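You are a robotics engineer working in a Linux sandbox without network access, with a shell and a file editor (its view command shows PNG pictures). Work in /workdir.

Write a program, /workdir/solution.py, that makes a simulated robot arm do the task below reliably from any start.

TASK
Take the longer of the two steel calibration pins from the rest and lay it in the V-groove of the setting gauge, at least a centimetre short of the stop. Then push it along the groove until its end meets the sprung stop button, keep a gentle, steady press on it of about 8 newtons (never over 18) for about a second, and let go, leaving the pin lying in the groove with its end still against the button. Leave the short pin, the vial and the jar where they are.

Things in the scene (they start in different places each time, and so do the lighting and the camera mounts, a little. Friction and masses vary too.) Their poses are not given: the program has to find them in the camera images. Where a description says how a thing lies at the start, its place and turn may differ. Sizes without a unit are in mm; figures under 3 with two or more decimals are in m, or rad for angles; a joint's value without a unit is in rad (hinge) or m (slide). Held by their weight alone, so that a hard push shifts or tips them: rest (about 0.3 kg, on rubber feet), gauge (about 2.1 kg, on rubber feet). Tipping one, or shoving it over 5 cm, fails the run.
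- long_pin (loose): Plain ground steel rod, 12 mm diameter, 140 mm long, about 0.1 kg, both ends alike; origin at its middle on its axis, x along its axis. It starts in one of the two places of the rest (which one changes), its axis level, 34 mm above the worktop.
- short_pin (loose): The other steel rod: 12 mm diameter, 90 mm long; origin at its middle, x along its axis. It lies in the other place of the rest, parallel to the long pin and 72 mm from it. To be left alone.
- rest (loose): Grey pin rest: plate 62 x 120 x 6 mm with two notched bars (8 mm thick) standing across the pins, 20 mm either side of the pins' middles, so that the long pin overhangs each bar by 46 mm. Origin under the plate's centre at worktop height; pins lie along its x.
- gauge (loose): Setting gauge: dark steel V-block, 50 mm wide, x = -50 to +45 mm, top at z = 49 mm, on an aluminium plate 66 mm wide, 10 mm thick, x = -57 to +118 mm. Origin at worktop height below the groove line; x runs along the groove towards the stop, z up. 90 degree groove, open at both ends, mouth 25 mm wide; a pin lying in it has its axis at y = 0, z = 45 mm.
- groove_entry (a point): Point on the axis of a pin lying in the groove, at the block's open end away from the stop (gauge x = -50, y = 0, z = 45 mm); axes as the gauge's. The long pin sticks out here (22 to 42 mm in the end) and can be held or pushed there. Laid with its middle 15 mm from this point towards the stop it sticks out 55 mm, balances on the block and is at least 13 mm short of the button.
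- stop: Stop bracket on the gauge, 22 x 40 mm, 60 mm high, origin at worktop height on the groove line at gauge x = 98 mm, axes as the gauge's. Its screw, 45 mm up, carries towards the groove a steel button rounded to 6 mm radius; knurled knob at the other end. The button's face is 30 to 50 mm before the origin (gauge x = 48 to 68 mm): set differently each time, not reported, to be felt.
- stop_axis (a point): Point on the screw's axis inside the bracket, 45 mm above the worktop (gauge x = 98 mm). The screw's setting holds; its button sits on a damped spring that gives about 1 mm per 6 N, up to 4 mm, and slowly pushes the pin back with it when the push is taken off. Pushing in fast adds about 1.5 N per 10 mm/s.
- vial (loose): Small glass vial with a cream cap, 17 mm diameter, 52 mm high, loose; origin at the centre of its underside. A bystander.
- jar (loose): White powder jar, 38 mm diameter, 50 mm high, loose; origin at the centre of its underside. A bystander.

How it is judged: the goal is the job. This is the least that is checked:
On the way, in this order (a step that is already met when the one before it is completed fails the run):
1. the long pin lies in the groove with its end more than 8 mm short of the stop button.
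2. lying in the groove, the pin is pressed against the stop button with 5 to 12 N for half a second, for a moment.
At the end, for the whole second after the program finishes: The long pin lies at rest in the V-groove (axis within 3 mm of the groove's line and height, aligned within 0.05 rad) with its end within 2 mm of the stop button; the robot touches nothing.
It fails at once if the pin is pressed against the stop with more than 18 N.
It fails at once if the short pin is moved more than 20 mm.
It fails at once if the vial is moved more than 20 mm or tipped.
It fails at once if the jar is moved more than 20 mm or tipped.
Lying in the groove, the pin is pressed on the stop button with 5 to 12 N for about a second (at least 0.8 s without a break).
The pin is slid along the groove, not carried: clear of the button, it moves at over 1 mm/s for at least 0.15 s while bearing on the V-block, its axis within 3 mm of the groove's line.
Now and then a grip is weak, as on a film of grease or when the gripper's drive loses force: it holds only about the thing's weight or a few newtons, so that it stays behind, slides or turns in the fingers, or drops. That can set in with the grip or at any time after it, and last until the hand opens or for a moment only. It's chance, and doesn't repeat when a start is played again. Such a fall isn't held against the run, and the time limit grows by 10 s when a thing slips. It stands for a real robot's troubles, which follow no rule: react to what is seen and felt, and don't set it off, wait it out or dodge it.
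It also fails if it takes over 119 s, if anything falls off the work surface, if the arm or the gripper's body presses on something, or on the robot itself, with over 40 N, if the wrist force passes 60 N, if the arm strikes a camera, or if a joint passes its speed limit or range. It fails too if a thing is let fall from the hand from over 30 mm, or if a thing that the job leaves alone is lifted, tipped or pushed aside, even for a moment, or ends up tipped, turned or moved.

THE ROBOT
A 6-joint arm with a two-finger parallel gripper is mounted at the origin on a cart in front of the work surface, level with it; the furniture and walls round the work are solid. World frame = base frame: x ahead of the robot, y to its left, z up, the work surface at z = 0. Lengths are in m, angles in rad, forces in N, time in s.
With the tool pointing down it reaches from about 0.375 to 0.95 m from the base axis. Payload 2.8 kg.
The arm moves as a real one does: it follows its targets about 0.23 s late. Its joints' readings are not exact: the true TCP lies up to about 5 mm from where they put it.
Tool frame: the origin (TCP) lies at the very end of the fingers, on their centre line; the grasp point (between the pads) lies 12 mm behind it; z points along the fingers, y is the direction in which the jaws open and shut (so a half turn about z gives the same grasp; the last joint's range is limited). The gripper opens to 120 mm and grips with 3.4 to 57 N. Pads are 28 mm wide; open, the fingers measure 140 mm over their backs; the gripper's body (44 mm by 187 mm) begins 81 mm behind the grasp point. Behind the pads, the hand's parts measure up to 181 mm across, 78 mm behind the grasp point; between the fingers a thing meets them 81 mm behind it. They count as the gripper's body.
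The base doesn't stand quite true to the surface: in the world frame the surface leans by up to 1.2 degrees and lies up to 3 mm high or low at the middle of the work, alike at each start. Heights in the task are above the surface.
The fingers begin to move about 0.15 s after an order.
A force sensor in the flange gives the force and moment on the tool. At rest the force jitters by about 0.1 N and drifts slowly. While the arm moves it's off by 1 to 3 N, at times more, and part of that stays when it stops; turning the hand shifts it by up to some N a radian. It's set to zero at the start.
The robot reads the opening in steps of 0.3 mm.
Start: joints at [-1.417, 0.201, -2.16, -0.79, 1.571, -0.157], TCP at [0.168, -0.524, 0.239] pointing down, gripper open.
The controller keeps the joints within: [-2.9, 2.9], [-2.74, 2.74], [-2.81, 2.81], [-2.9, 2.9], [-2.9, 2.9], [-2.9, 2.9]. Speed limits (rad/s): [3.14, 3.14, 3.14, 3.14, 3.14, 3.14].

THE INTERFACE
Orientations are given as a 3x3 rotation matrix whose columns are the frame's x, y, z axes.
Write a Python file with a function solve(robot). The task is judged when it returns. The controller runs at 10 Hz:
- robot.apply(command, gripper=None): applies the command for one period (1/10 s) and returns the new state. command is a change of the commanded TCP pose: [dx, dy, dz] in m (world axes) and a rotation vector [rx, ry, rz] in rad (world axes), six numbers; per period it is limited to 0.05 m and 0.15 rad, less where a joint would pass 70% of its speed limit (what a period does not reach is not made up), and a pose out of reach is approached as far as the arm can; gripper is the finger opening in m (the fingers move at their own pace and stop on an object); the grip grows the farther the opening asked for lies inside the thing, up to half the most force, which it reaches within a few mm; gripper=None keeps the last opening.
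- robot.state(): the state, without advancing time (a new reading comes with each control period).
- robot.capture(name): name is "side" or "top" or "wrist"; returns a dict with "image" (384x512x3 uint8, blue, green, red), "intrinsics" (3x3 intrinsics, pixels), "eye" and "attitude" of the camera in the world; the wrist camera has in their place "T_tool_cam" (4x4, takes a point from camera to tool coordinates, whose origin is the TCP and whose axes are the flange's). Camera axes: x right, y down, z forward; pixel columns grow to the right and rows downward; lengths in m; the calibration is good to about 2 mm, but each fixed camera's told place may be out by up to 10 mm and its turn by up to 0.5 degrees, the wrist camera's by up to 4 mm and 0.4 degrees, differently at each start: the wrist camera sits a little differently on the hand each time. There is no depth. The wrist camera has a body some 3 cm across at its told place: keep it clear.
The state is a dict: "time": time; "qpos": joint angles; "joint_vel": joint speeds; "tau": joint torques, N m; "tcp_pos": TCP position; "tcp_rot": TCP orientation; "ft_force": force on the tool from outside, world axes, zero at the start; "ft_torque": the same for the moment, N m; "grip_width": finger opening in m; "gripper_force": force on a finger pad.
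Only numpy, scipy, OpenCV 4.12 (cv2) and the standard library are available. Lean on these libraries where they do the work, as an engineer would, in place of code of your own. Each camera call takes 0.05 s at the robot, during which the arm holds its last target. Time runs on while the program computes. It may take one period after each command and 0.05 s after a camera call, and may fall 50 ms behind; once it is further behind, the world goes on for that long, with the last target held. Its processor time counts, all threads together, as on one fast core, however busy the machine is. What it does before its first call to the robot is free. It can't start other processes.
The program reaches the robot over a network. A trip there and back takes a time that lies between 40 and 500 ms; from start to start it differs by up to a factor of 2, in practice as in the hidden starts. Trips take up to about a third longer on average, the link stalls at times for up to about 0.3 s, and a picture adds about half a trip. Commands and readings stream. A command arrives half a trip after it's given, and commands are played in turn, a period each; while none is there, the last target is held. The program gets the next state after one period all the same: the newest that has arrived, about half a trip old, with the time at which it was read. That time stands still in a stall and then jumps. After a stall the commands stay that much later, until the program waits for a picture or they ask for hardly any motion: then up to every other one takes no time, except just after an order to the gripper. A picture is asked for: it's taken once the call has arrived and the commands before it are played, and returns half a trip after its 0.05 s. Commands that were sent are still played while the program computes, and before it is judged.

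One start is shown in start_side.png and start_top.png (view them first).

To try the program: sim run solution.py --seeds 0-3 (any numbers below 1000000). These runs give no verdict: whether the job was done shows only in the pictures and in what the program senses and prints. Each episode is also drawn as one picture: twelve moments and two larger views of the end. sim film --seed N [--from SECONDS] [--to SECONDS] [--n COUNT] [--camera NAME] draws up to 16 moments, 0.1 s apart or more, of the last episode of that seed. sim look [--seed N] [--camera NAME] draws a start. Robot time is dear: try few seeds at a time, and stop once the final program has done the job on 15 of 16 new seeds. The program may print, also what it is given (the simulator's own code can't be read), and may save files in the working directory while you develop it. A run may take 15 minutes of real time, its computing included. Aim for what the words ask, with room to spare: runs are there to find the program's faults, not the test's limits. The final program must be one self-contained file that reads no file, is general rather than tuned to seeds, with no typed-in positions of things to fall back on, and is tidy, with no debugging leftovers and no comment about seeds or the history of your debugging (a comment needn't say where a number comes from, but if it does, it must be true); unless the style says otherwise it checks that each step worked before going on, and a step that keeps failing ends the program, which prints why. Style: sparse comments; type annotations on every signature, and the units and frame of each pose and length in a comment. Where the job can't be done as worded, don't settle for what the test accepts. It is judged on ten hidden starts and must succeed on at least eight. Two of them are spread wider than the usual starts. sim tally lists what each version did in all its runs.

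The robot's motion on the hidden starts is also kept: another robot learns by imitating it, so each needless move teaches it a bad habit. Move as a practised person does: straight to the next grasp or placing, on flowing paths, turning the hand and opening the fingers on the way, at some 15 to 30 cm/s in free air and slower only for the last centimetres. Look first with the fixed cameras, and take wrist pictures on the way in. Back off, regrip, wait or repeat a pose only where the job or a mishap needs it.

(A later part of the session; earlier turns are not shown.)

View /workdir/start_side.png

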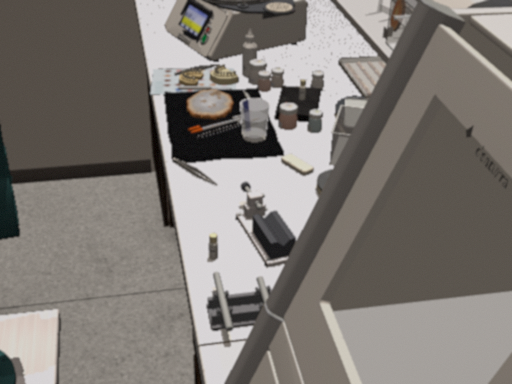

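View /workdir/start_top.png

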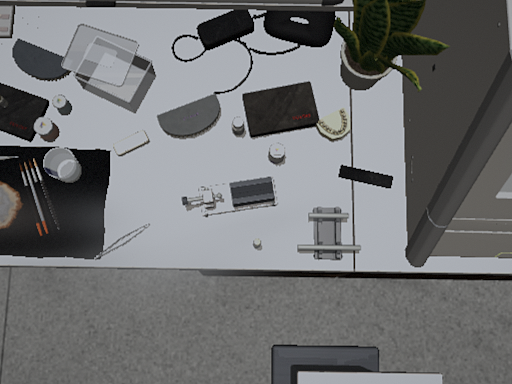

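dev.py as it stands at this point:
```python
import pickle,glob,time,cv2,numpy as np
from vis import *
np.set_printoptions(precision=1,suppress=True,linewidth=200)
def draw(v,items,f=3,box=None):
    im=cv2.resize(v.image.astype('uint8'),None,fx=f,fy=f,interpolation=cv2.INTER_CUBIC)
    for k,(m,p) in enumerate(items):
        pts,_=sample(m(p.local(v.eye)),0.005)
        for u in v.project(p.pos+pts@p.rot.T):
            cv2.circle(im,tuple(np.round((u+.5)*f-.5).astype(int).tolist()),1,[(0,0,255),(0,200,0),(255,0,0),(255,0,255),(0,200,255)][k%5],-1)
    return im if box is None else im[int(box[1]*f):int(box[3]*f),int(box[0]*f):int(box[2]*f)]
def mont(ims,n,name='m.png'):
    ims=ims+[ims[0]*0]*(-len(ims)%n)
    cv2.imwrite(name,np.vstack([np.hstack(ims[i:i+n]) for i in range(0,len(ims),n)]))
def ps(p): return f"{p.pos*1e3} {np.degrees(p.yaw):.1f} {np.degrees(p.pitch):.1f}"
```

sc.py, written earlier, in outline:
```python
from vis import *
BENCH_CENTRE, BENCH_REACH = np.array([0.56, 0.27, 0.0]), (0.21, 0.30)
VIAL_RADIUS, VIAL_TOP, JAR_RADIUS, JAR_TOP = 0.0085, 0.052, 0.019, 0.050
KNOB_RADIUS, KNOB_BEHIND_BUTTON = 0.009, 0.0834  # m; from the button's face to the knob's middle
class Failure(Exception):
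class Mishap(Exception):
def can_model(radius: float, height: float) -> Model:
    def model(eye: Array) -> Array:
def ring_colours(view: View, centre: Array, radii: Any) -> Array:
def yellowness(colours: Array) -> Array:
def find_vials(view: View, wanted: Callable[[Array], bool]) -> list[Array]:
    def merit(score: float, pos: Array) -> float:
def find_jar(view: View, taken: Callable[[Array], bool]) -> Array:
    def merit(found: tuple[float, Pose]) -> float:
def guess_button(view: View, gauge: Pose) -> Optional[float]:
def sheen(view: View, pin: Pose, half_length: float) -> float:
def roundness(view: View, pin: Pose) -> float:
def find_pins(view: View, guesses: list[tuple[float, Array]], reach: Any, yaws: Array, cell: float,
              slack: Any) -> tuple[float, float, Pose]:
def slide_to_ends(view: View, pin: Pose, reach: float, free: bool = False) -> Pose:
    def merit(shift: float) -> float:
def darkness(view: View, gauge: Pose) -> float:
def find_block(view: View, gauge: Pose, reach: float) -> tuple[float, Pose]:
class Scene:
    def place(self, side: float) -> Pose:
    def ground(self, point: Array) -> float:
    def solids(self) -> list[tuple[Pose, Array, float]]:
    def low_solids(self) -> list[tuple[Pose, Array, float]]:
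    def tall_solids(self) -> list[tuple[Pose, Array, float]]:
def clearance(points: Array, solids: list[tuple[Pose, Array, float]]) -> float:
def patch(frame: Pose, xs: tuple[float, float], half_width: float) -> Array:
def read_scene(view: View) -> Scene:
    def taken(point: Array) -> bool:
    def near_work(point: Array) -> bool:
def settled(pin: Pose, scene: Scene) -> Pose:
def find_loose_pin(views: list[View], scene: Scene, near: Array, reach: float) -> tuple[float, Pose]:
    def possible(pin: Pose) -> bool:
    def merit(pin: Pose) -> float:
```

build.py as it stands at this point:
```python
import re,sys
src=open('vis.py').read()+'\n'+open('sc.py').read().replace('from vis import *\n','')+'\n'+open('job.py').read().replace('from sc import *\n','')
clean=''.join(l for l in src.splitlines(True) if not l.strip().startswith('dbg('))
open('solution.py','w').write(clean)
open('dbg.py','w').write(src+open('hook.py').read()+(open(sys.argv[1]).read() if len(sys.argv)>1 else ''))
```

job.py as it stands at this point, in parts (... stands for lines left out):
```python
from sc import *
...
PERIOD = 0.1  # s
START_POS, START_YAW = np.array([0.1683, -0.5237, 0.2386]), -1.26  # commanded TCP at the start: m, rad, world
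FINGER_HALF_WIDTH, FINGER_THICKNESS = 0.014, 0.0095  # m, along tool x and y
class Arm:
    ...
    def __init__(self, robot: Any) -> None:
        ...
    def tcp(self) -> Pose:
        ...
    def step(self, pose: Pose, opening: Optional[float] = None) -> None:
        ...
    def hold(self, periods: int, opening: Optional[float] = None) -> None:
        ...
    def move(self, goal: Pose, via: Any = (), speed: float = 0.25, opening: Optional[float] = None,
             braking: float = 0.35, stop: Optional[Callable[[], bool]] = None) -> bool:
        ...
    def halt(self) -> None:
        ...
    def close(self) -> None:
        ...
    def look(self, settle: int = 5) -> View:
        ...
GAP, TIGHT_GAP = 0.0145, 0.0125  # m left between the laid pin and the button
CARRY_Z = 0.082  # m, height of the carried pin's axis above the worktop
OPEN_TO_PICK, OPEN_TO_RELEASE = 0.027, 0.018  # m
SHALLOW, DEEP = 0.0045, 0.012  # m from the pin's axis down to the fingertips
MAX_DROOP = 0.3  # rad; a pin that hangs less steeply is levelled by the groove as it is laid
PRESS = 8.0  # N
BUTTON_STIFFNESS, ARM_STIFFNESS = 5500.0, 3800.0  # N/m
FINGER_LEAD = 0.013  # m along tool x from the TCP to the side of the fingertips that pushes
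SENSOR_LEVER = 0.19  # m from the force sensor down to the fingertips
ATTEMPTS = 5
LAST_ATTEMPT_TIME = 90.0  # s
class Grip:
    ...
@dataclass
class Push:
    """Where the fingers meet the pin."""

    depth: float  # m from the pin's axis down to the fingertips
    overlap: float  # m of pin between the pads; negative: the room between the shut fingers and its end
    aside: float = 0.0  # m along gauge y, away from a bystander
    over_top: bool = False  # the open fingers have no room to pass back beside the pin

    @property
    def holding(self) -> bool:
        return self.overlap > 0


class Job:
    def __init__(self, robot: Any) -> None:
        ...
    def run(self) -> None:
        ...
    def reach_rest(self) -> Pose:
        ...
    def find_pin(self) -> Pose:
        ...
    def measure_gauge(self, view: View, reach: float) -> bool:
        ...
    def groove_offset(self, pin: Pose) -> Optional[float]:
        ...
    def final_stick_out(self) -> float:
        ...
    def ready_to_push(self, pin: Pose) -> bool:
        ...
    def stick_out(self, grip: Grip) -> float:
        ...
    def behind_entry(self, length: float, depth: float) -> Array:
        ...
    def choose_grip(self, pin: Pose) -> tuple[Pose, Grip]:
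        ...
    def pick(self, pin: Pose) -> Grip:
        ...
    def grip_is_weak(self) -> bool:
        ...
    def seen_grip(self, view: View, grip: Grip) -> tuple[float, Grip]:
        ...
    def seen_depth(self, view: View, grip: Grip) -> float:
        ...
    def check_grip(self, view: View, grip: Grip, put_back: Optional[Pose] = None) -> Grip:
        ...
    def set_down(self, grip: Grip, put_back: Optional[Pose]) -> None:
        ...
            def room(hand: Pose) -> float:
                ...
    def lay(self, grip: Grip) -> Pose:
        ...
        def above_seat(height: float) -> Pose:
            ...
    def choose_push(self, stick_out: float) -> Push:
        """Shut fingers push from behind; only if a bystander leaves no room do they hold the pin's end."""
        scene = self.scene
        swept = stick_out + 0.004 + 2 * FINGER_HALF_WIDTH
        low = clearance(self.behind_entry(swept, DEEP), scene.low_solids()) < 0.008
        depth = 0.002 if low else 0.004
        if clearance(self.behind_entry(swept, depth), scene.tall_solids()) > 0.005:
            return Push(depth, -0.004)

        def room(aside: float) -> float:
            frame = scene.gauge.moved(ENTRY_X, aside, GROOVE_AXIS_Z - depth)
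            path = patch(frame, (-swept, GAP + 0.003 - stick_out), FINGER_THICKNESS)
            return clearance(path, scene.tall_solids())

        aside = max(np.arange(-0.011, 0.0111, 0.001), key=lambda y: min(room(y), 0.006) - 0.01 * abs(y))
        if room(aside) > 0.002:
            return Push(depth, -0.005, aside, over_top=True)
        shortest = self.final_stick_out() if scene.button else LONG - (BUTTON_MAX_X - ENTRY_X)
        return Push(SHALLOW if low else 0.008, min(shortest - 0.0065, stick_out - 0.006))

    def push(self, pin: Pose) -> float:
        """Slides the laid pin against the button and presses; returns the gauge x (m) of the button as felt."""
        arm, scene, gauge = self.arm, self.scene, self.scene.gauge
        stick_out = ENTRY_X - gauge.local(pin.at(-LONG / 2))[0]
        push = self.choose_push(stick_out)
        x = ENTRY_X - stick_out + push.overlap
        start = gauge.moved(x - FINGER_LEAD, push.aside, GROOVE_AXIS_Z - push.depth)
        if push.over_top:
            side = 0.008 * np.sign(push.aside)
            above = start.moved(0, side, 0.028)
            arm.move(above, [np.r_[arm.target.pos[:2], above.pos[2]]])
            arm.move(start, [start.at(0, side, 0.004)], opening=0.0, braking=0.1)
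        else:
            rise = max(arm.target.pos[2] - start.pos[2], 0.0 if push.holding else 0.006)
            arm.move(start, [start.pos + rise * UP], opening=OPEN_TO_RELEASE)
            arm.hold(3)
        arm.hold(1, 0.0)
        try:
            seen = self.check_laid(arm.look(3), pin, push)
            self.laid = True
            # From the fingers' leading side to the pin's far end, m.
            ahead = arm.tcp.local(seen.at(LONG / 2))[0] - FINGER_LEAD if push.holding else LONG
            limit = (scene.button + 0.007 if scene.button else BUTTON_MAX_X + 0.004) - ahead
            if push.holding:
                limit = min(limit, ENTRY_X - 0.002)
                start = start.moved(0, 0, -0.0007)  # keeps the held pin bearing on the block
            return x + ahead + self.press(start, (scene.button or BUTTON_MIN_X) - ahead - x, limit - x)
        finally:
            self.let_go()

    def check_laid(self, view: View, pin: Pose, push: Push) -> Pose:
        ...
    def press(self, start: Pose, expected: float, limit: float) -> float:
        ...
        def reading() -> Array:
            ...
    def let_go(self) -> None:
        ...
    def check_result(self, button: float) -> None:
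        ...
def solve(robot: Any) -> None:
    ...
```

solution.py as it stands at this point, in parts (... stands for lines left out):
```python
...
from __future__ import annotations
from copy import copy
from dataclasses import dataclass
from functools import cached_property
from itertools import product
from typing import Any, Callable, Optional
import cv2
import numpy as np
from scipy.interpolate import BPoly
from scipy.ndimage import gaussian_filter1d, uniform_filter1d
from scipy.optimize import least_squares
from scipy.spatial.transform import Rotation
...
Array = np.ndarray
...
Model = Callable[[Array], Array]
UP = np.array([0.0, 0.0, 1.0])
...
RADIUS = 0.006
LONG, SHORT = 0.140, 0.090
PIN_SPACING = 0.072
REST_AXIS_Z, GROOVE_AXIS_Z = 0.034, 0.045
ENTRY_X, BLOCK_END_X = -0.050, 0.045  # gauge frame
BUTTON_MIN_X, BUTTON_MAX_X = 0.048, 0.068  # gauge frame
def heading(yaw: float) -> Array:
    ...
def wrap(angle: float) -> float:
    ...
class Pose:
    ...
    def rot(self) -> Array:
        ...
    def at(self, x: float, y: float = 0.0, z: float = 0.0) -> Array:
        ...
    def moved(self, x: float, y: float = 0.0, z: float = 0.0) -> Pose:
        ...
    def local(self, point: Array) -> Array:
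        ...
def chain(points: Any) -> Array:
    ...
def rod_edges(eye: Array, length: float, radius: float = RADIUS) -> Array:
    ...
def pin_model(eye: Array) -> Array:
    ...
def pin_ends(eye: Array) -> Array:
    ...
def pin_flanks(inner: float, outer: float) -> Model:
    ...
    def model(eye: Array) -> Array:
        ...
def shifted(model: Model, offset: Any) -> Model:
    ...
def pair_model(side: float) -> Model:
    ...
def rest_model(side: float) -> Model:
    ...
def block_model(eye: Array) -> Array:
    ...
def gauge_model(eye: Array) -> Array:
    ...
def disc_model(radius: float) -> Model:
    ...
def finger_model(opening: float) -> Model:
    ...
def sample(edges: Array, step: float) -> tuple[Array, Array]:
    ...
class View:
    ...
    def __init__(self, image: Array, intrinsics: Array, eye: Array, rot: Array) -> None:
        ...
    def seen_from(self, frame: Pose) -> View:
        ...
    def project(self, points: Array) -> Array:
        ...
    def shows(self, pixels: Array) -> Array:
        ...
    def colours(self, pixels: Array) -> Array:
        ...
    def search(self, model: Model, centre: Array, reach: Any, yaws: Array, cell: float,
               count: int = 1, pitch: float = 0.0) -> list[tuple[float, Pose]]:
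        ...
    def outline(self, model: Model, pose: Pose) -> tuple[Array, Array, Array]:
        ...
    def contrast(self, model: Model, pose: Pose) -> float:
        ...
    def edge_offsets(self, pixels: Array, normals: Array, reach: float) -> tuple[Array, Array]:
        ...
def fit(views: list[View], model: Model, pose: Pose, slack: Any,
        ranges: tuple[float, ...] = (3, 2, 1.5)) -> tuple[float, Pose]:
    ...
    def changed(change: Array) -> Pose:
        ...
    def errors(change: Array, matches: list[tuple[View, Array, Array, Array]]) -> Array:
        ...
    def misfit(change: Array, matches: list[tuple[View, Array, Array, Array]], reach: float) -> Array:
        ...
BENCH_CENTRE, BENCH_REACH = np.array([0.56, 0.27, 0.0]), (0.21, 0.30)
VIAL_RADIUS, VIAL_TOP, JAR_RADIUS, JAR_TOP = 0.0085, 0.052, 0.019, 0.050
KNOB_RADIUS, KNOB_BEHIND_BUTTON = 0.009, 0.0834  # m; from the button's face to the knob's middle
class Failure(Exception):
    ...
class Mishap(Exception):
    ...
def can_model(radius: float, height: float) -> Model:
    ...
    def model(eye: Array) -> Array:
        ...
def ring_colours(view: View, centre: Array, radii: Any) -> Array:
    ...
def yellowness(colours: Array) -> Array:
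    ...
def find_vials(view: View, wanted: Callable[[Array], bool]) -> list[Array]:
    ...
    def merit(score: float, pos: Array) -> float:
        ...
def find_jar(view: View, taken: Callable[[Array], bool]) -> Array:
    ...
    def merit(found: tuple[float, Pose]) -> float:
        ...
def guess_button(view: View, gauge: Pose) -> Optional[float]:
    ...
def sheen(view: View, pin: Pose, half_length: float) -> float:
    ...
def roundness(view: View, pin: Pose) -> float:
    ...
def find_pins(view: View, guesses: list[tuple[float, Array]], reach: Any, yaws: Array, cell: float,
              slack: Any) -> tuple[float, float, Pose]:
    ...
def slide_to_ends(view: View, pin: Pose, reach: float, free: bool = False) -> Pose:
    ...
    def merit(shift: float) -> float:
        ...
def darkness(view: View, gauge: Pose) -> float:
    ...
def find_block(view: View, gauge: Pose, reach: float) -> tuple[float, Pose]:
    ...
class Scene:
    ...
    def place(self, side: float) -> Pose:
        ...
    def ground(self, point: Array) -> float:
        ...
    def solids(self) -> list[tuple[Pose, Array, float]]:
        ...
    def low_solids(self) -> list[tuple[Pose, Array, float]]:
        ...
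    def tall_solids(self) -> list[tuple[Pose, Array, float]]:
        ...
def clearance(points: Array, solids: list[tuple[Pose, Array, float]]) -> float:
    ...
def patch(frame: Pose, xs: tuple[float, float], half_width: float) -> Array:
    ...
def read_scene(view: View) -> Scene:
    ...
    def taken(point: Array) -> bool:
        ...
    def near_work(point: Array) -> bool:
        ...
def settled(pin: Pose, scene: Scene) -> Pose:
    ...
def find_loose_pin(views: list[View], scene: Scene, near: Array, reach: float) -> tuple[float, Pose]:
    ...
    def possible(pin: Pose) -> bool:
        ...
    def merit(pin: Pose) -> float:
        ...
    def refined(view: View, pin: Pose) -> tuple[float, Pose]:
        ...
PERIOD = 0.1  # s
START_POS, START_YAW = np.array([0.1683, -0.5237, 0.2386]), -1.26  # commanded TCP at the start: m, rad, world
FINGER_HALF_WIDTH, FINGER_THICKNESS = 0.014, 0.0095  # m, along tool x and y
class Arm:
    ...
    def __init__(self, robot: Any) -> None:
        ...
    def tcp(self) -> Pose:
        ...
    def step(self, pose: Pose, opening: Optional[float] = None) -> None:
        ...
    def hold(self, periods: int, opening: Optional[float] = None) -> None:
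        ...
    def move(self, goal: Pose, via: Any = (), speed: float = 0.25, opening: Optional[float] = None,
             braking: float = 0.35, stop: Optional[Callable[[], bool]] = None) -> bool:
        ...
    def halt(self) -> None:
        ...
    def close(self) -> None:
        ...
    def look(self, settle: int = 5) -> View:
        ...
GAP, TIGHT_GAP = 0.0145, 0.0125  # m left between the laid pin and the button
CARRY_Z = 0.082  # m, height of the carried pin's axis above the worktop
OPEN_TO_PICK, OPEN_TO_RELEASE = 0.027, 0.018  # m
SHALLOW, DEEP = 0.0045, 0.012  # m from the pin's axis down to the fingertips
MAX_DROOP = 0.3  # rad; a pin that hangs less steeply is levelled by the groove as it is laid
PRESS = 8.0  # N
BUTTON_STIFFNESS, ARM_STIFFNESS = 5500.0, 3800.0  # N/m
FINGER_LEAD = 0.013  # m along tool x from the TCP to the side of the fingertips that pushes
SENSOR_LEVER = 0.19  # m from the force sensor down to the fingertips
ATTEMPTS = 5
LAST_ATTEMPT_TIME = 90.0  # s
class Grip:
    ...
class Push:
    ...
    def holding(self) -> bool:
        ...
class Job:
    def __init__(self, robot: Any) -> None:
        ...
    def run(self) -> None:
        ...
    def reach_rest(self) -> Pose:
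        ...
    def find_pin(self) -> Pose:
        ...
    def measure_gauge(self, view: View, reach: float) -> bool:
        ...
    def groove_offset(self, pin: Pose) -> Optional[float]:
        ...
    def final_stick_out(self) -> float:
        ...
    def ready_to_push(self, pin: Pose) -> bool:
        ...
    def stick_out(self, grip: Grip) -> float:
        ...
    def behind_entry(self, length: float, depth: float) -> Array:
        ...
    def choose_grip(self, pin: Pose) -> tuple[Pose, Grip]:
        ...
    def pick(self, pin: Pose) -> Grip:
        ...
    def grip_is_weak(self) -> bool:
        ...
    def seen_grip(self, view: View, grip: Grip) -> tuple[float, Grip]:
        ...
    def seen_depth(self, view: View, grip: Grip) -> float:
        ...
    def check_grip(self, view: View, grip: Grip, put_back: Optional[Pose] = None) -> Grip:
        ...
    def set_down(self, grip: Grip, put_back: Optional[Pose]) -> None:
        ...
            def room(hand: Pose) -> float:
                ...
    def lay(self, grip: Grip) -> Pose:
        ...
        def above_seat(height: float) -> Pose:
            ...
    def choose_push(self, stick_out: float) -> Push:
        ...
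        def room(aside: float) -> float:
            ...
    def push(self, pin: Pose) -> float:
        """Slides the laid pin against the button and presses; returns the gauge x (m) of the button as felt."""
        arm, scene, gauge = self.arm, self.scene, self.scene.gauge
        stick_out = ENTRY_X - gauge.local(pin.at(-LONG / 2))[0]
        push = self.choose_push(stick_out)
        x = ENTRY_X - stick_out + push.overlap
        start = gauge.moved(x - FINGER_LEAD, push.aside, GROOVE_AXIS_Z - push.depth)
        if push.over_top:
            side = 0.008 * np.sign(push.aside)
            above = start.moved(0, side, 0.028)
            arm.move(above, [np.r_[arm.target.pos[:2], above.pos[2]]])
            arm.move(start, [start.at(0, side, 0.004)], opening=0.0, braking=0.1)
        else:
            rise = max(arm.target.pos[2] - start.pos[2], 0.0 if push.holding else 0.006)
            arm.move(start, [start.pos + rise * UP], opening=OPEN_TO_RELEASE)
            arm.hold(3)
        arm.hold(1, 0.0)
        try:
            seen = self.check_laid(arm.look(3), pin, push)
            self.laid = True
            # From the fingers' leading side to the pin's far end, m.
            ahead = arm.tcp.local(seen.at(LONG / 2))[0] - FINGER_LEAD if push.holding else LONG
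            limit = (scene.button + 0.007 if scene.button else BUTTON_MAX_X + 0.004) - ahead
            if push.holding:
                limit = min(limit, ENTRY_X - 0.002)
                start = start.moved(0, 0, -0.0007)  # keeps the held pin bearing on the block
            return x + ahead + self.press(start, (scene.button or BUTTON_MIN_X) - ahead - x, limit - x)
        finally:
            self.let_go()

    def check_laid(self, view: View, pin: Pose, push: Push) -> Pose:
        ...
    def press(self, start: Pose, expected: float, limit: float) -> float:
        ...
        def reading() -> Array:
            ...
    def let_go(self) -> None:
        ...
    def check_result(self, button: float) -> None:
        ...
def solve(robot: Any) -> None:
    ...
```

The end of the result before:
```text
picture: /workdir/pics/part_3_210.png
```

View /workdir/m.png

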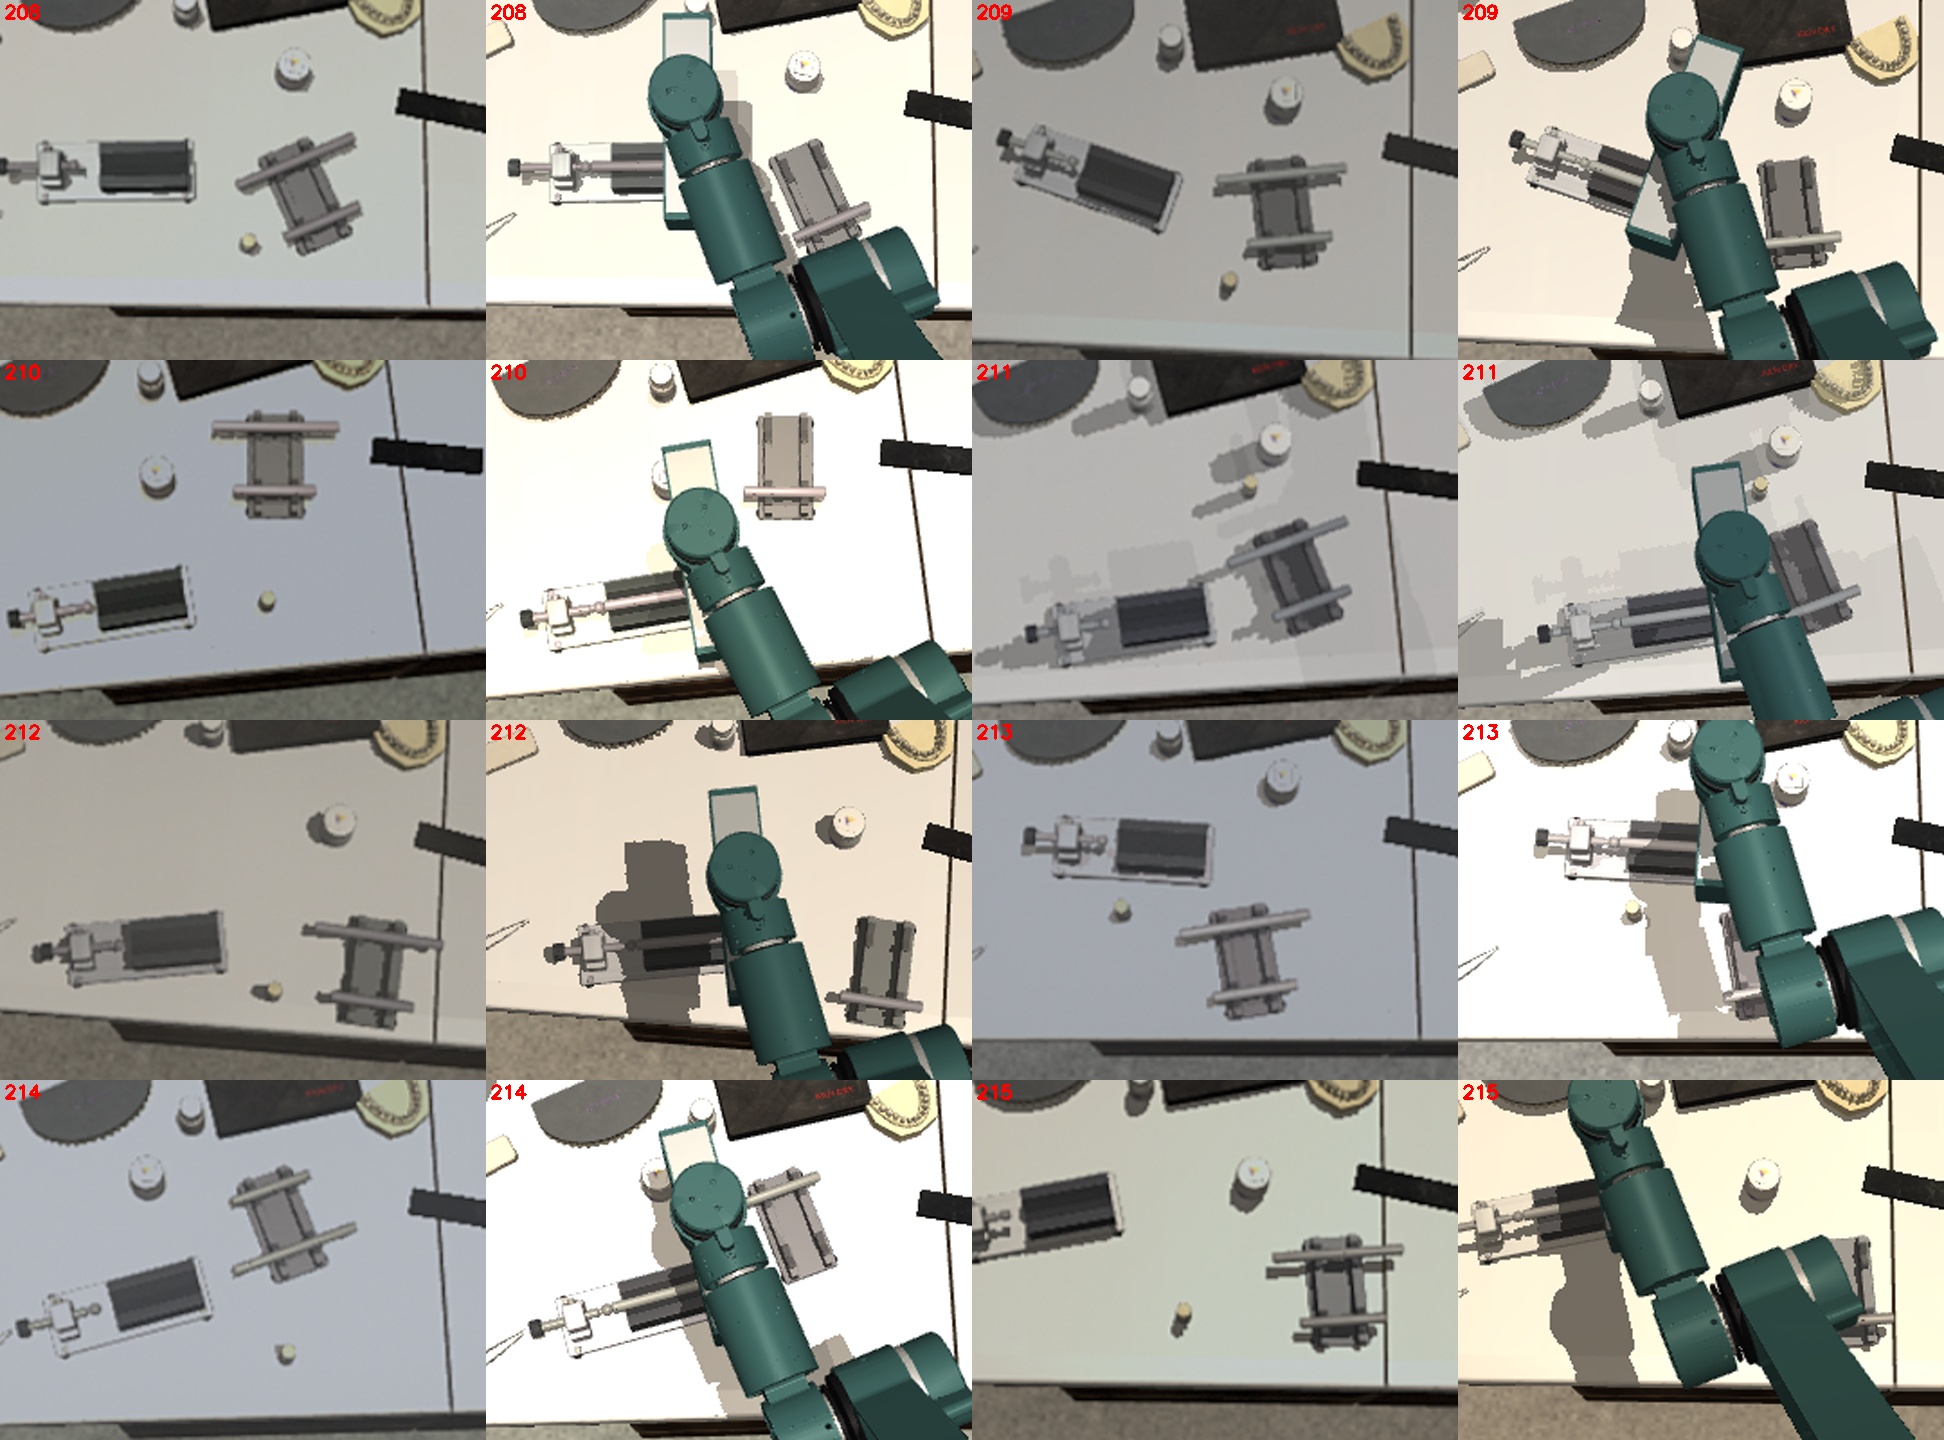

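```bash
cd /workdir && sim film --seed 210 --from 12 --to 19.5 --n 16 --camera side; python - <<'E'
from dev import *
from sc import *
o=pickle.load(open(sorted(glob.glob('d/cap*'))[0],'rb'))['top']
for s in range(208,216):
    v=View(cv2.imread(f'L/top_{s}.png'),o['intrinsics'],o['eye'],o['attitude']);S=read_scene(v);print(s,[p[:2]*1e3 for p,r in S.cans],S.button)
E
```

View /workdir/pics/part_3_210.png

```text
picture: /workdir/pics/part_4_210.png
208 [array([-163.3, -110. ]), array([-112.5,   82. ])] 0.06541364545617345
209 [array([-131.1, -146.9]), array([-140.1,   60.8])] 0.05069214390493526
210 [array([ -47.6, -126.8]), array([-133.3,   25.3])] 0.048
211 [array([-143.6, -180.8]), array([-109.9, -136.6])] 0.05294038345669069
212 [array([-190.4, -107.1]), array([-99.5,  60.9])] None
213 [array([-126.2,  -85.1]), array([29.4, 68.4])] 0.055226808593767024
214 [array([ -32.1, -129.4]), array([-116.6,   98. ])] 0.0563134083983487
215 [array([-204.4,    4.4]), array([-103.9,  135.8])] 0.05830904385181471
```

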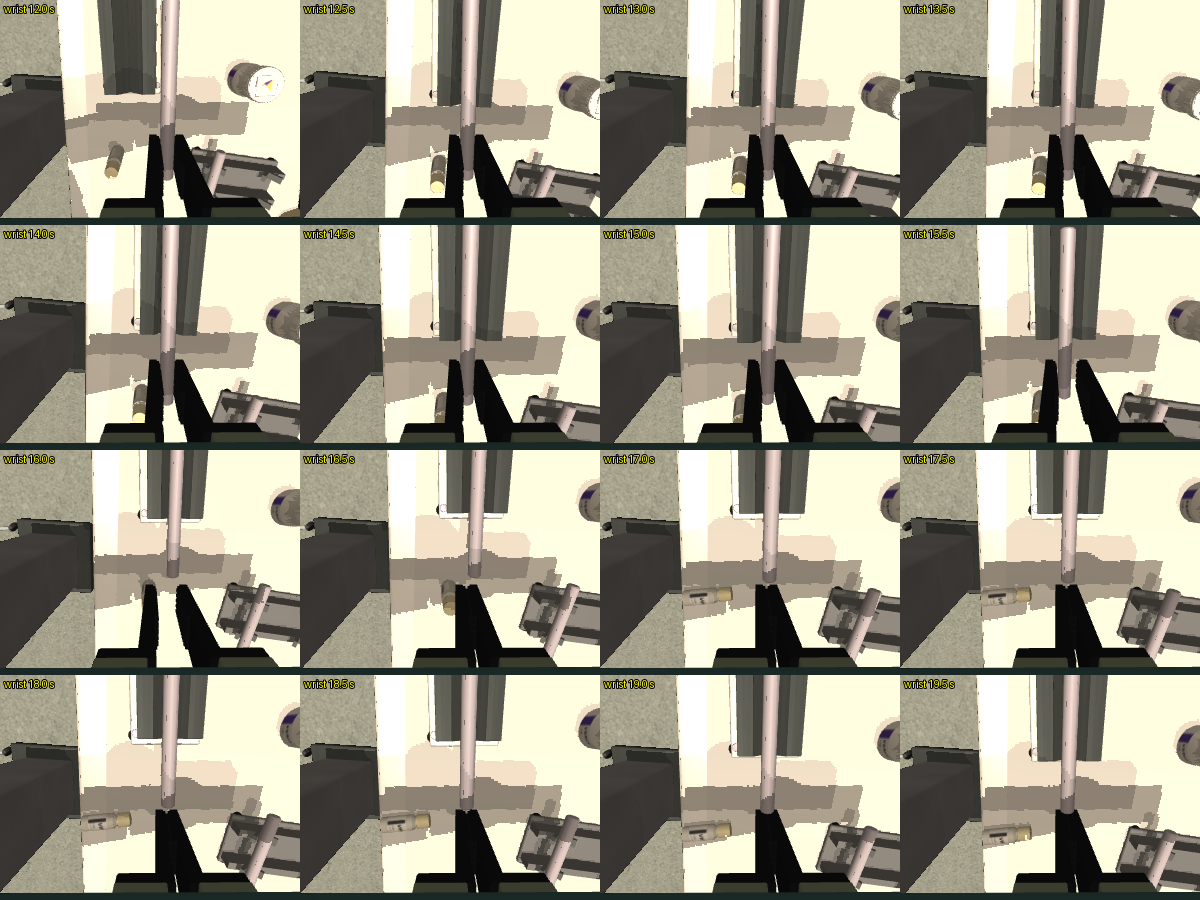

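```bash
cd /workdir && python - <<'E'
s=open('job.py').read()
s=s.replace('''    over_top: bool = False  # the open fingers have no room to pass back beside the pin
''','''    over_top: bool = False  # the open fingers have no room to pass back beside the pin
    swerve: float = 0.0  # m along gauge y by which they keep further off while coming down
''')
s=s.replace('''            return Push(depth, -0.005, aside, over_top=True)
''','''            swerve = max((0.0, -0.006, 0.006), key=lambda y: min(room(aside + y), 0.012))
            return Push(depth, -0.005, aside, over_top=True, swerve=swerve)
''')
s=s.replace('''            side = 0.008 * np.sign(push.aside)
            above = start.moved(0, side, 0.028)
''','''            above = start.moved(0, push.swerve, 0.028)
''')
s=s.replace("start.at(0, side, 0.004)","start.at(0, push.swerve, 0.004)")
open('job.py','w').write(s)
E
python build.py
for s in $(seq 300 399); do p=$(sim look --seed $s --camera top | awk '{print $NF}'); cp $p L/top_$s.png; done
cat > t11.py <<'E'
import pickle,glob,cv2,numpy as np,sys
import solution as J
from solution import *
o=pickle.load(open(sorted(glob.glob('d/cap*'))[0],'rb'))['top']
seeds=list(range(140))+list(range(208,216))+list(range(300,400))
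def go(sd):
    v=View(cv2.imread(f'L/top_{sd}.png'),o['intrinsics'],o['eye'],o['attitude'])
    try: S=read_scene(v)
    except Failure as e: return sd,str(e)
    log=[];ph=['pick']
    class A(Arm):
        def __init__(s): s.target=S.place(-S.side).moved(-.035,0,.055);s.op=.07;s.state={'grip_width':.0112,'gripper_force':28}
        def step(s,p,op=None):
            if op is not None: s.op=op
            s.target=p;log.append((p,s.op,ph[0]))
        def look(s,n=5): s.hold(n+4)
        def close(s): s.hold(6,0.)
        tcp=property(lambda s:s.target)
    j=Job.__new__(Job);j.scene=S;j.arm=A();j.laid=False
    j.measure_gauge=lambda *a:True;j.seen_grip=lambda v,g:(1,g);j.seen_depth=lambda v,g:g.depth;j.check_laid=lambda v,p,q:p
    def press(st,e,l): j.arm.move(st.moved(e+.003),speed=.02);return e
    j.press=press
    g=j.pick(S.place(-S.side));ph[0]='lay';p=j.lay(g);ph[0]='push';so=ENTRY_X-S.gauge.local(p.at(-LONG/2))[0];P=j.choose_push(so)
    if not P.holding: j.arm.state['grip_width']=0
    j.push(p);ph[0]='out';st=j.arm.target;j.arm.move(st.moved(0.045, 0, 0.085), [st.at(-0.003, 0, 0.03), st.at(-0.003, 0, 0.065)])
    x=np.r_[log[0][0].pos,log[0][0].yaw];w=.07;res={}
    for i,(p,op,h) in enumerate(log):
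        q=log[max(i-1,0)][0];opq=log[max(i-2,0)][1]
        if opq==0 and (h in('pick','lay') or P.holding): opq=.012
        for k in range(3):
            x+=.25*(np.r_[q.pos,q.yaw]-x);w+=np.clip(opq-w,-.005,.005)
            f=Pose(x[:3].copy(),x[3]);pts=np.r_[patch(f.moved(0,w/2+.005),(-.014,.014),.005),patch(f.moved(0,-w/2-.005),(-.014,.014),.005)]
            if h=='lay': pts=np.r_[pts,patch(f.moved(0,0,g.depth),(-g.from_tail,LONG-g.from_tail),.006)]
            res[h]=min(res.get(h,1),clearance(pts,S.tall_solids()))
            if h!='pick': res['low']=min(res.get('low',1),clearance(pts[:750],S.low_solids()))
    return sd,{k:round(v*1e3,1) for k,v in res.items()},g.from_tail,g.depth,'hold' if P.holding else 'top' if P.over_top else 'plain',round(P.aside*1e3),P.swerve,[np.round(p[:2]*1e3) for p,r in S.cans],round(so*1e3)
from multiprocessing import Pool
with Pool(8) as p: R=p.map(go,seeds)
from collections import Counter
print(Counter(r[4] if len(r)>2 else r[1] for r in R))
for r in R:
    if len(r)==2 or min(r[1].values())<4.5 or r[2]!=.023 or r[0]==210: print(*r)
E
python t11.py
```

```text
Counter({'plain': 201, 'top': 35, 'hold': 12})
5 {'pick': 114.8, 'lay': 31.8, 'low': 3.0, 'push': 67.7, 'out': 73.5} 0.023 0.0045 plain 0 0.0 [array([ -40., -100.]), array([-104.,  104.])] 56
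9 {'pick': 34.2, 'lay': 47.5, 'low': 3.0, 'push': 45.7, 'out': 60.2} 0.023 0.012 plain 0 0.0 [array([-157.,  -75.]), array([-109.,  160.])] 44
10 {'pick': 84.0, 'lay': 34.0, 'low': 3.0, 'push': 87.5, 'out': 101.5} 0.023 0.012 plain 0 0.0 [array([-153., -147.]), array([-172.,  105.])] 48
11 {'pick': 85.2, 'lay': -0.9, 'low': 31.8, 'push': -0.6, 'out': 5.4} 0.023 0.012 top 11 0.006 [array([  34., -117.]), array([-105.,  -13.])] 52
12 {'pick': 120.1, 'lay': 8.4, 'low': 31.8, 'push': 3.7, 'out': 9.5} 0.023 0.012 top 0 0.006 [array([ -24., -217.]), array([-106.,  -28.])] 51
16 {'pick': 104.9, 'lay': 3.7, 'low': 31.8, 'push': 1.6, 'out': 14.7} 0.023 0.012 hold 0 0.0 [array([-116.,   -3.]), array([-50., 138.])] 44
17 {'pick': 142.6, 'lay': 33.4, 'low': 1.5, 'push': 68.1, 'out': 73.7} 0.023 0.0045 plain 0 0.0 [array([ -62., -149.]), array([-37.,  91.])] 51
19 {'pick': 33.9, 'lay': 42.1, 'low': 3.5, 'push': 47.9, 'out': 57.5} 0.023 0.0045 plain 0 0.0 [array([-129.,  -86.]), array([-98., 141.])] 52
22 {'pick': 73.4, 'lay': 36.1, 'low': 2.6, 'push': 64.1, 'out': 79.7} 0.023 0.0045 plain 0 0.0 [array([-193.,  -73.]), array([-75., 112.])] 49
23 {'pick': 125.2, 'lay': -0.7, 'low': 24.1, 'push': -1.6, 'out': 6.0} 0.023 0.012 top -11 -0.006 [array([  7., -82.]), array([-95.,  13.])] 43
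31 {'pick': 135.3, 'lay': 35.0, 'low': 2.9, 'push': 48.1, 'out': 57.1} 0.023 0.012 plain 0 0.0 [array([-74., -86.]), array([-71., 142.])] 45
32 {'pick': 34.3, 'lay': 9.6, 'low': 31.8, 'push': 3.8, 'out': 7.5} 0.023 0.012 top 0 -0.006 [array([-139., -199.]), array([-101.,   26.])] 44
33 {'pick': 77.4, 'lay': 86.0, 'low': 1.5, 'push': 163.0, 'out': 170.4} 0.023 0.0045 plain 0 0.0 [array([ -28., -198.])] 46
36 {'pick': 77.0, 'lay': 39.4, 'low': 1.5, 'push': 39.4, 'out': 48.6} 0.023 0.0045 plain 0 0.0 [array([-137., -186.]), array([-67.,  67.])] 44
37 {'pick': 86.9, 'lay': -1.8, 'low': 31.8, 'push': -3.1, 'out': 5.6} 0.023 0.012 top 5 0.006 [array([-106.,  -30.]), array([-43., 139.])] 52
41 {'pick': 208.1, 'lay': 59.7, 'low': 1.6, 'push': 97.3, 'out': 93.3} 0.023 0.0045 plain 0 0.0 [array([ 42., -85.])] 41
46 {'pick': 38.9, 'lay': 49.5, 'low': 2.0, 'push': 74.3, 'out': 91.7} 0.023 0.012 plain 0 0.0 [array([-194.,  -77.]), array([-138.,  175.])] 40
53 {'pick': 23.9, 'lay': 29.4, 'low': 3.0, 'push': 39.3, 'out': 48.7} 0.023 0.012 plain 0 0.0 [array([-275.,  -34.]), array([-130.,   67.])] 56
57 {'pick': 98.3, 'lay': 42.4, 'low': 3.6, 'push': 42.4, 'out': 52.0} 0.023 0.012 plain 0 0.0 [array([-66., -80.]), array([-71., 133.])] 49
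66 {'pick': 147.1, 'lay': 39.6, 'low': 4.1, 'push': 44.4, 'out': 53.4} 0.023 0.012 plain 0 0.0 [array([  25., -113.]), array([-86.,  72.])] 48
73 {'pick': 90.1, 'lay': 37.8, 'low': 2.3, 'push': 37.8, 'out': 46.8} 0.023 0.012 plain 0 0.0 [array([-218.,   33.]), array([-93.,  65.])] 53
75 {'pick': 64.2, 'lay': 39.0, 'low': 2.6, 'push': 95.7, 'out': 111.2} 0.023 0.0045 plain 0 0.0 [array([-222.,  -74.]), array([-112.,  150.])] 40
77 {'pick': 102.9, 'lay': 60.7, 'low': 3.0, 'push': 47.6, 'out': 58.3} 0.023 0.0045 plain 0 0.0 [array([-137.,  -85.])] 52
81 {'pick': 37.0, 'lay': 8.6, 'low': 17.2, 'push': 1.9, 'out': 6.2} 0.023 0.012 top -3 -0.006 [array([-264.,  -53.]), array([-108.,   22.])] 50
86 {'pick': 32.4, 'lay': 40.1, 'low': 1.5, 'push': 17.9, 'out': 32.9} 0.023 0.0045 plain 0 0.0 [array([-141., -193.]), array([-145.,   41.])] 49
87 {'pick': 34.8, 'lay': -4.9, 'low': 25.4, 'push': -0.2, 'out': 12.1} 0.023 0.012 hold 0 0.0 [array([ -72., -211.]), array([-102.,    0.])] 48
90 {'pick': 92.9, 'lay': 5.8, 'low': 31.8, 'push': 1.6, 'out': 8.3} 0.023 0.012 top 0 0.006 [array([-190., -107.]), array([-94., -27.])] 41
98 {'pick': 125.5, 'lay': -7.7, 'low': 31.8, 'push': -8.4, 'out': 4.5} 0.023 0.012 hold 0 0.0 [array([ -73., -139.]), array([-96.,   7.])] 54
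100 {'pick': 36.2, 'lay': -0.4, 'low': 8.8, 'push': -8.2, 'out': 6.0} 0.023 0.012 hold 0 0.0 [array([ -92., -214.]), array([-98.,   8.])] 40
102 {'pick': 119.7, 'lay': -3.6, 'low': 31.8, 'push': -7.8, 'out': 4.9} 0.023 0.012 hold 0 0.0 [array([ -17., -216.]), array([-97.,   9.])] 42
111 {'pick': 111.0, 'lay': 32.2, 'low': 3.0, 'push': 69.0, 'out': 78.0} 0.023 0.012 plain 0 0.0 [array([ -98., -107.]), array([-28., 105.])] 40
112 {'pick': 137.5, 'lay': 10.2, 'low': 31.8, 'push': 3.2, 'out': 3.2} 0.023 0.012 top 11 0.006 [array([-111., -160.]), array([-124.,  -11.])] 56
114 {'pick': 82.0, 'lay': 74.6, 'low': 0.9, 'push': 66.6, 'out': 78.1} 0.023 0.012 plain 0 0.0 [array([-118., -107.]), array([-195.,  -49.])] 45
116 {'pick': 36.1, 'lay': 47.9, 'low': 1.5, 'push': 149.5, 'out': 158.5} 0.023 0.0045 plain 0 0.0 [array([ -71., -188.])] 40
122 {'pick': 36.2, 'lay': 44.5, 'low': 2.9, 'push': 67.1, 'out': 78.2} 0.023 0.012 plain 0 0.0 [array([-122., -128.]), array([-130.,   94.])] 41
123 {'pick': 31.6, 'lay': 39.1, 'low': 0.0, 'push': 153.4, 'out': 162.4} 0.023 0.012 plain 0 0.0 [array([-112., -191.])] 53
127 {'pick': 116.4, 'lay': 41.5, 'low': 2.1, 'push': 76.2, 'out': 78.6} 0.023 0.0045 plain 0 0.0 [array([ -13., -100.]), array([-89., 127.])] 50
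128 {'pick': 35.8, 'lay': 42.0, 'low': 1.5, 'push': 70.6, 'out': 83.7} 0.023 0.0045 plain 0 0.0 [array([-225.,   18.]), array([-142.,  124.])] 55
210 {'pick': 128.9, 'lay': 24.5, 'low': 31.8, 'push': 6.8, 'out': 9.0} 0.023 0.012 top 0 -0.006 [array([ -48., -127.]), array([-133.,   25.])] 56
211 {'pick': 41.7, 'lay': 55.3, 'low': 0.7, 'push': 109.1, 'out': 118.1} 0.023 0.012 plain 0 0.0 [array([-144., -181.]), array([-110., -137.])] 52
301 {'pick': 56.9, 'lay': 51.4, 'low': 2.7, 'push': 69.8, 'out': 84.7} 0.023 0.012 plain 0 0.0 [array([-174.,  -90.]), array([-68., 132.])] 40
302 {'pick': 36.2, 'lay': -4.5, 'low': 8.1, 'push': -5.0, 'out': 6.4} 0.023 0.012 top 6 0.006 [array([-106.,  -29.]), array([-81., 160.])] 55
308 {'pick': 35.1, 'lay': 60.1, 'low': 2.3, 'push': 113.2, 'out': 122.2} 0.023 0.012 plain 0 0.0 [array([ -90., -151.]), array([-203., -157.])] 52
316 {'pick': 77.0, 'lay': 40.1, 'low': 4.3, 'push': 39.9, 'out': 49.2} 0.023 0.012 plain 0 0.0 [array([-130.,  -78.]), array([-61., 153.])] 55
334 {'pick': 48.7, 'lay': 65.3, 'low': 1.5, 'push': 62.1, 'out': 71.1} 0.023 0.0045 plain 0 0.0 [array([-116., -100.]), array([-216.,    9.])] 52
337 {'pick': 49.4, 'lay': 35.5, 'low': 3.1, 'push': 47.8, 'out': 56.8} 0.023 0.012 plain 0 0.0 [array([-13., -85.]), array([-102.,   75.])] 48
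340 {'pick': 96.2, 'lay': 2.3, 'low': 31.8, 'push': 1.9, 'out': 5.9} 0.023 0.012 top 10 0.006 [array([ 81., -97.]), array([-97., -14.])] 40
342 {'pick': 91.3, 'lay': 97.2, 'low': 3.3, 'push': 72.5, 'out': 86.4} 0.023 0.0045 plain 0 0.0 [array([-220.,  -28.]), array([-165.,   92.])] 48
344 {'pick': 103.9, 'lay': 29.8, 'low': 3.9, 'push': 60.2, 'out': 72.8} 0.023 0.012 plain 0 0.0 [array([-143.,  -95.]), array([-107.,  131.])] 41
346 {'pick': 90.0, 'lay': 33.1, 'low': 4.1, 'push': 67.9, 'out': 80.6} 0.023 0.012 plain 0 0.0 [array([-111., -130.]), array([-154.,   92.])] 51
351 {'pick': 85.8, 'lay': 93.5, 'low': 0.0, 'push': 140.3, 'out': 149.3} 0.023 0.012 plain 0 0.0 [array([ -85., -178.])] 47
352 {'pick': 36.2, 'lay': 55.4, 'low': 1.2, 'push': 137.2, 'out': 150.0} 0.023 0.012 plain 0 0.0 [array([-171., -167.])] 41
353 {'pick': 40.9, 'lay': 38.8, 'low': 2.7, 'push': 33.9, 'out': 42.9} 0.023 0.012 plain 0 0.0 [array([-195., -139.]), array([-102.,   61.])] 40
368 {'pick': 120.0, 'lay': 29.8, 'low': 3.0, 'push': 43.5, 'out': 54.8} 0.023 0.012 plain 0 0.0 [array([-121., -100.]), array([-52.,  70.])] 47
373 {'pick': 88.6, 'lay': 71.5, 'low': 3.5, 'push': 59.7, 'out': 74.4} 0.023 0.012 plain 0 0.0 [array([ -75., -195.]), array([-189.,   35.])] 42
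381 {'pick': 52.5, 'lay': 50.9, 'low': 3.0, 'push': 146.3, 'out': 158.0} 0.023 0.0045 plain 0 0.0 [array([-119., -187.]), array([-268.,  -69.])] 40
382 {'pick': 36.2, 'lay': 40.7, 'low': 3.0, 'push': 97.7, 'out': 113.3} 0.023 0.012 plain 0 0.0 [array([-220.,  -91.])] 48
385 {'pick': 81.8, 'lay': 29.8, 'low': 1.5, 'push': 78.5, 'out': 87.9} 0.023 0.0045 plain 0 0.0 [array([-162., -107.]), array([-71., 106.])] 40
388 {'pick': 80.0, 'lay': 37.9, 'low': 2.9, 'push': 19.9, 'out': 30.1} 0.023 0.012 plain 0 0.0 [array([ -53., -169.]), array([-123.,   47.])] 45
389 {'pick': 170.8, 'lay': 37.6, 'low': 3.0, 'push': 67.6, 'out': 71.4} 0.023 0.012 plain 0 0.0 [array([-105., -130.]), array([-31.,  85.])] 55
390 {'pick': 41.5, 'lay': 4.4, 'low': 31.8, 'push': 9.2, 'out': 22.1} 0.023 0.012 hold 0 0.0 [array([-124.,    6.]), array([-185., -108.])] 51
394 {'pick': 31.5, 'lay': 6.1, 'low': 28.6, 'push': 1.3, 'out': 16.3} 0.023 0.012 hold 0 0.0 [array([-118.,   -5.]), array([-32., 151.])] 43
```

```bash
cd /workdir && python - <<'E'
s=open('job.py').read()
old=s[s.index("            rise = max(arm.target.pos[2] - start.pos[2]"):s.index("            arm.hold(3)\n        arm.hold(1, 0.0)")]
new='''            top = max(arm.target.pos[2], start.pos[2] + (0.0 if push.holding else 0.005))
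            arm.move(start, [np.r_[pose.pos[:2], top] for pose in (arm.target, start)], opening=OPEN_TO_RELEASE)
'''
s=s.replace(old,new)
open('job.py','w').write(s)
E
python build.py; sed -i 's/<4.5 or/<1.45 or/' t11.py; python t11.py; awk 'length>120{print FILENAME": "FNR}' solution.py; md5sum solution.py; sim run solution.py --seeds 210 | grep -v "printed\|drawn"; sim tally | tail -1
```

```text
Counter({'plain': 201, 'top': 35, 'hold': 12})
11 {'pick': 85.2, 'lay': -0.9, 'low': 31.8, 'push': -0.6, 'out': 5.4} 0.023 0.012 top 11 0.006 [array([  34., -117.]), array([-105.,  -13.])] 52
23 {'pick': 125.2, 'lay': -0.7, 'low': 24.1, 'push': -1.6, 'out': 6.0} 0.023 0.012 top -11 -0.006 [array([  7., -82.]), array([-95.,  13.])] 43
37 {'pick': 86.9, 'lay': -1.8, 'low': 31.8, 'push': -3.1, 'out': 5.6} 0.023 0.012 top 5 0.006 [array([-106.,  -30.]), array([-43., 139.])] 52
87 {'pick': 34.8, 'lay': -4.9, 'low': 25.4, 'push': -0.2, 'out': 12.1} 0.023 0.012 hold 0 0.0 [array([ -72., -211.]), array([-102.,    0.])] 48
98 {'pick': 125.5, 'lay': -7.7, 'low': 31.8, 'push': -8.4, 'out': 4.5} 0.023 0.012 hold 0 0.0 [array([ -73., -139.]), array([-96.,   7.])] 54
100 {'pick': 36.2, 'lay': -0.4, 'low': 8.8, 'push': -8.2, 'out': 6.0} 0.023 0.012 hold 0 0.0 [array([ -92., -214.]), array([-98.,   8.])] 40
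102 {'pick': 119.7, 'lay': -3.6, 'low': 31.8, 'push': -7.8, 'out': 4.9} 0.023 0.012 hold 0 0.0 [array([ -17., -216.]), array([-97.,   9.])] 42
210 {'pick': 128.9, 'lay': 24.5, 'low': 31.8, 'push': 6.8, 'out': 9.0} 0.023 0.012 top 0 -0.006 [array([ -48., -127.]), array([-133.,   25.])] 56
302 {'pick': 36.2, 'lay': -4.5, 'low': 8.1, 'push': -5.0, 'out': 6.4} 0.023 0.012 top 6 0.006 [array([-106.,  -29.]), array([-81., 160.])] 55
394 {'pick': 31.5, 'lay': 6.1, 'low': 28.6, 'push': 1.3, 'out': 16.3} 0.023 0.012 hold 0 0.0 [array([-118.,   -5.]), array([-32., 151.])] 43
98b82edf4b5d4c6958bf42c7d6941aa6  solution.py
seed 210: ran (26.68 s, 1.0 s of it while the program computed)
  peaks (forces smoothed over 0.04 s; joint_speed as a share of its limit): {'wrist_N': 8.93, 'joint_speed': 0.28}
    Done: the pin lies in the groove against the button.
1 run
version 20, solution.py as it stands: 1 runs, on seeds 210; peak wrist force 9 N, highest fall 0 mm, largest shift of a thing to be left alone 0 mm
```

```bash
cd /workdir && for r in 500-503 504-507; do sim run solution.py --seeds $r | grep -v "printed\|drawn" | sed 's/  peaks.*limit)://' ; sim tally | tail -1; done
```

```text
seed 500: ran (23.72 s, 1.07 s of it while the program computed)
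 {'wrist_N': 9.32, 'joint_speed': 0.31}
    Done: the pin lies in the groove against the button.
seed 501: ran (26.69 s, 1.09 s of it while the program computed)
 {'wrist_N': 9.47, 'joint_speed': 0.35}
    Done: the pin lies in the groove against the button.
seed 502: ran (24.67 s, 1.08 s of it while the program computed)
 {'wrist_N': 8.92, 'joint_speed': 0.27}
    Done: the pin lies in the groove against the button.
seed 503: ran (25.43 s, 1.07 s of it while the program computed)
 {'wrist_N': 9.82, 'joint_speed': 0.34}
    Done: the pin lies in the groove against the button.
4 run
version 20, solution.py as it stands: 5 runs, on seeds 210,500-503; peak wrist force 10 N, highest fall 0 mm, largest shift of a thing to be left alone 0 mm
seed 504: ran (22.87 s, 0.99 s of it while the program computed)
 {'wrist_N': 8.95, 'joint_speed': 0.32}
    Done: the pin lies in the groove against the button.
seed 505: ran (36.94 s, 4.22 s of it while the program computed)
 {'wrist_N': 8.11, 'joint_speed': 0.35}
    Mishap: the pin's end is not where it was left.
    Done: the pin lies in the groove against the button.
seed 506: ran (23.67 s, 1.07 s of it while the program computed)
 {'wrist_N': 9.46, 'joint_speed': 0.28}
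    Done: the pin lies in the groove against the button.
seed 507: ran (24.88 s, 1.12 s of it while the program computed)
 {'wrist_N': 9.08, 'joint_speed': 0.36}
    Done: the pin lies in the groove against the button.
4 run
version 20, solution.py as it stands: 9 runs, on seeds 210,500-507; peak wrist force 10 N, highest fall 0 mm, largest shift of a thing to be left alone 0 mm
```

```bash
cd /workdir && sim film --seed 505 --from 11.5 --to 19 --n 16 --camera wrist; cp pics/part_5_505.png m.png
```

View /workdir/m.png

```text
picture: /workdir/pics/part_5_505.png
```

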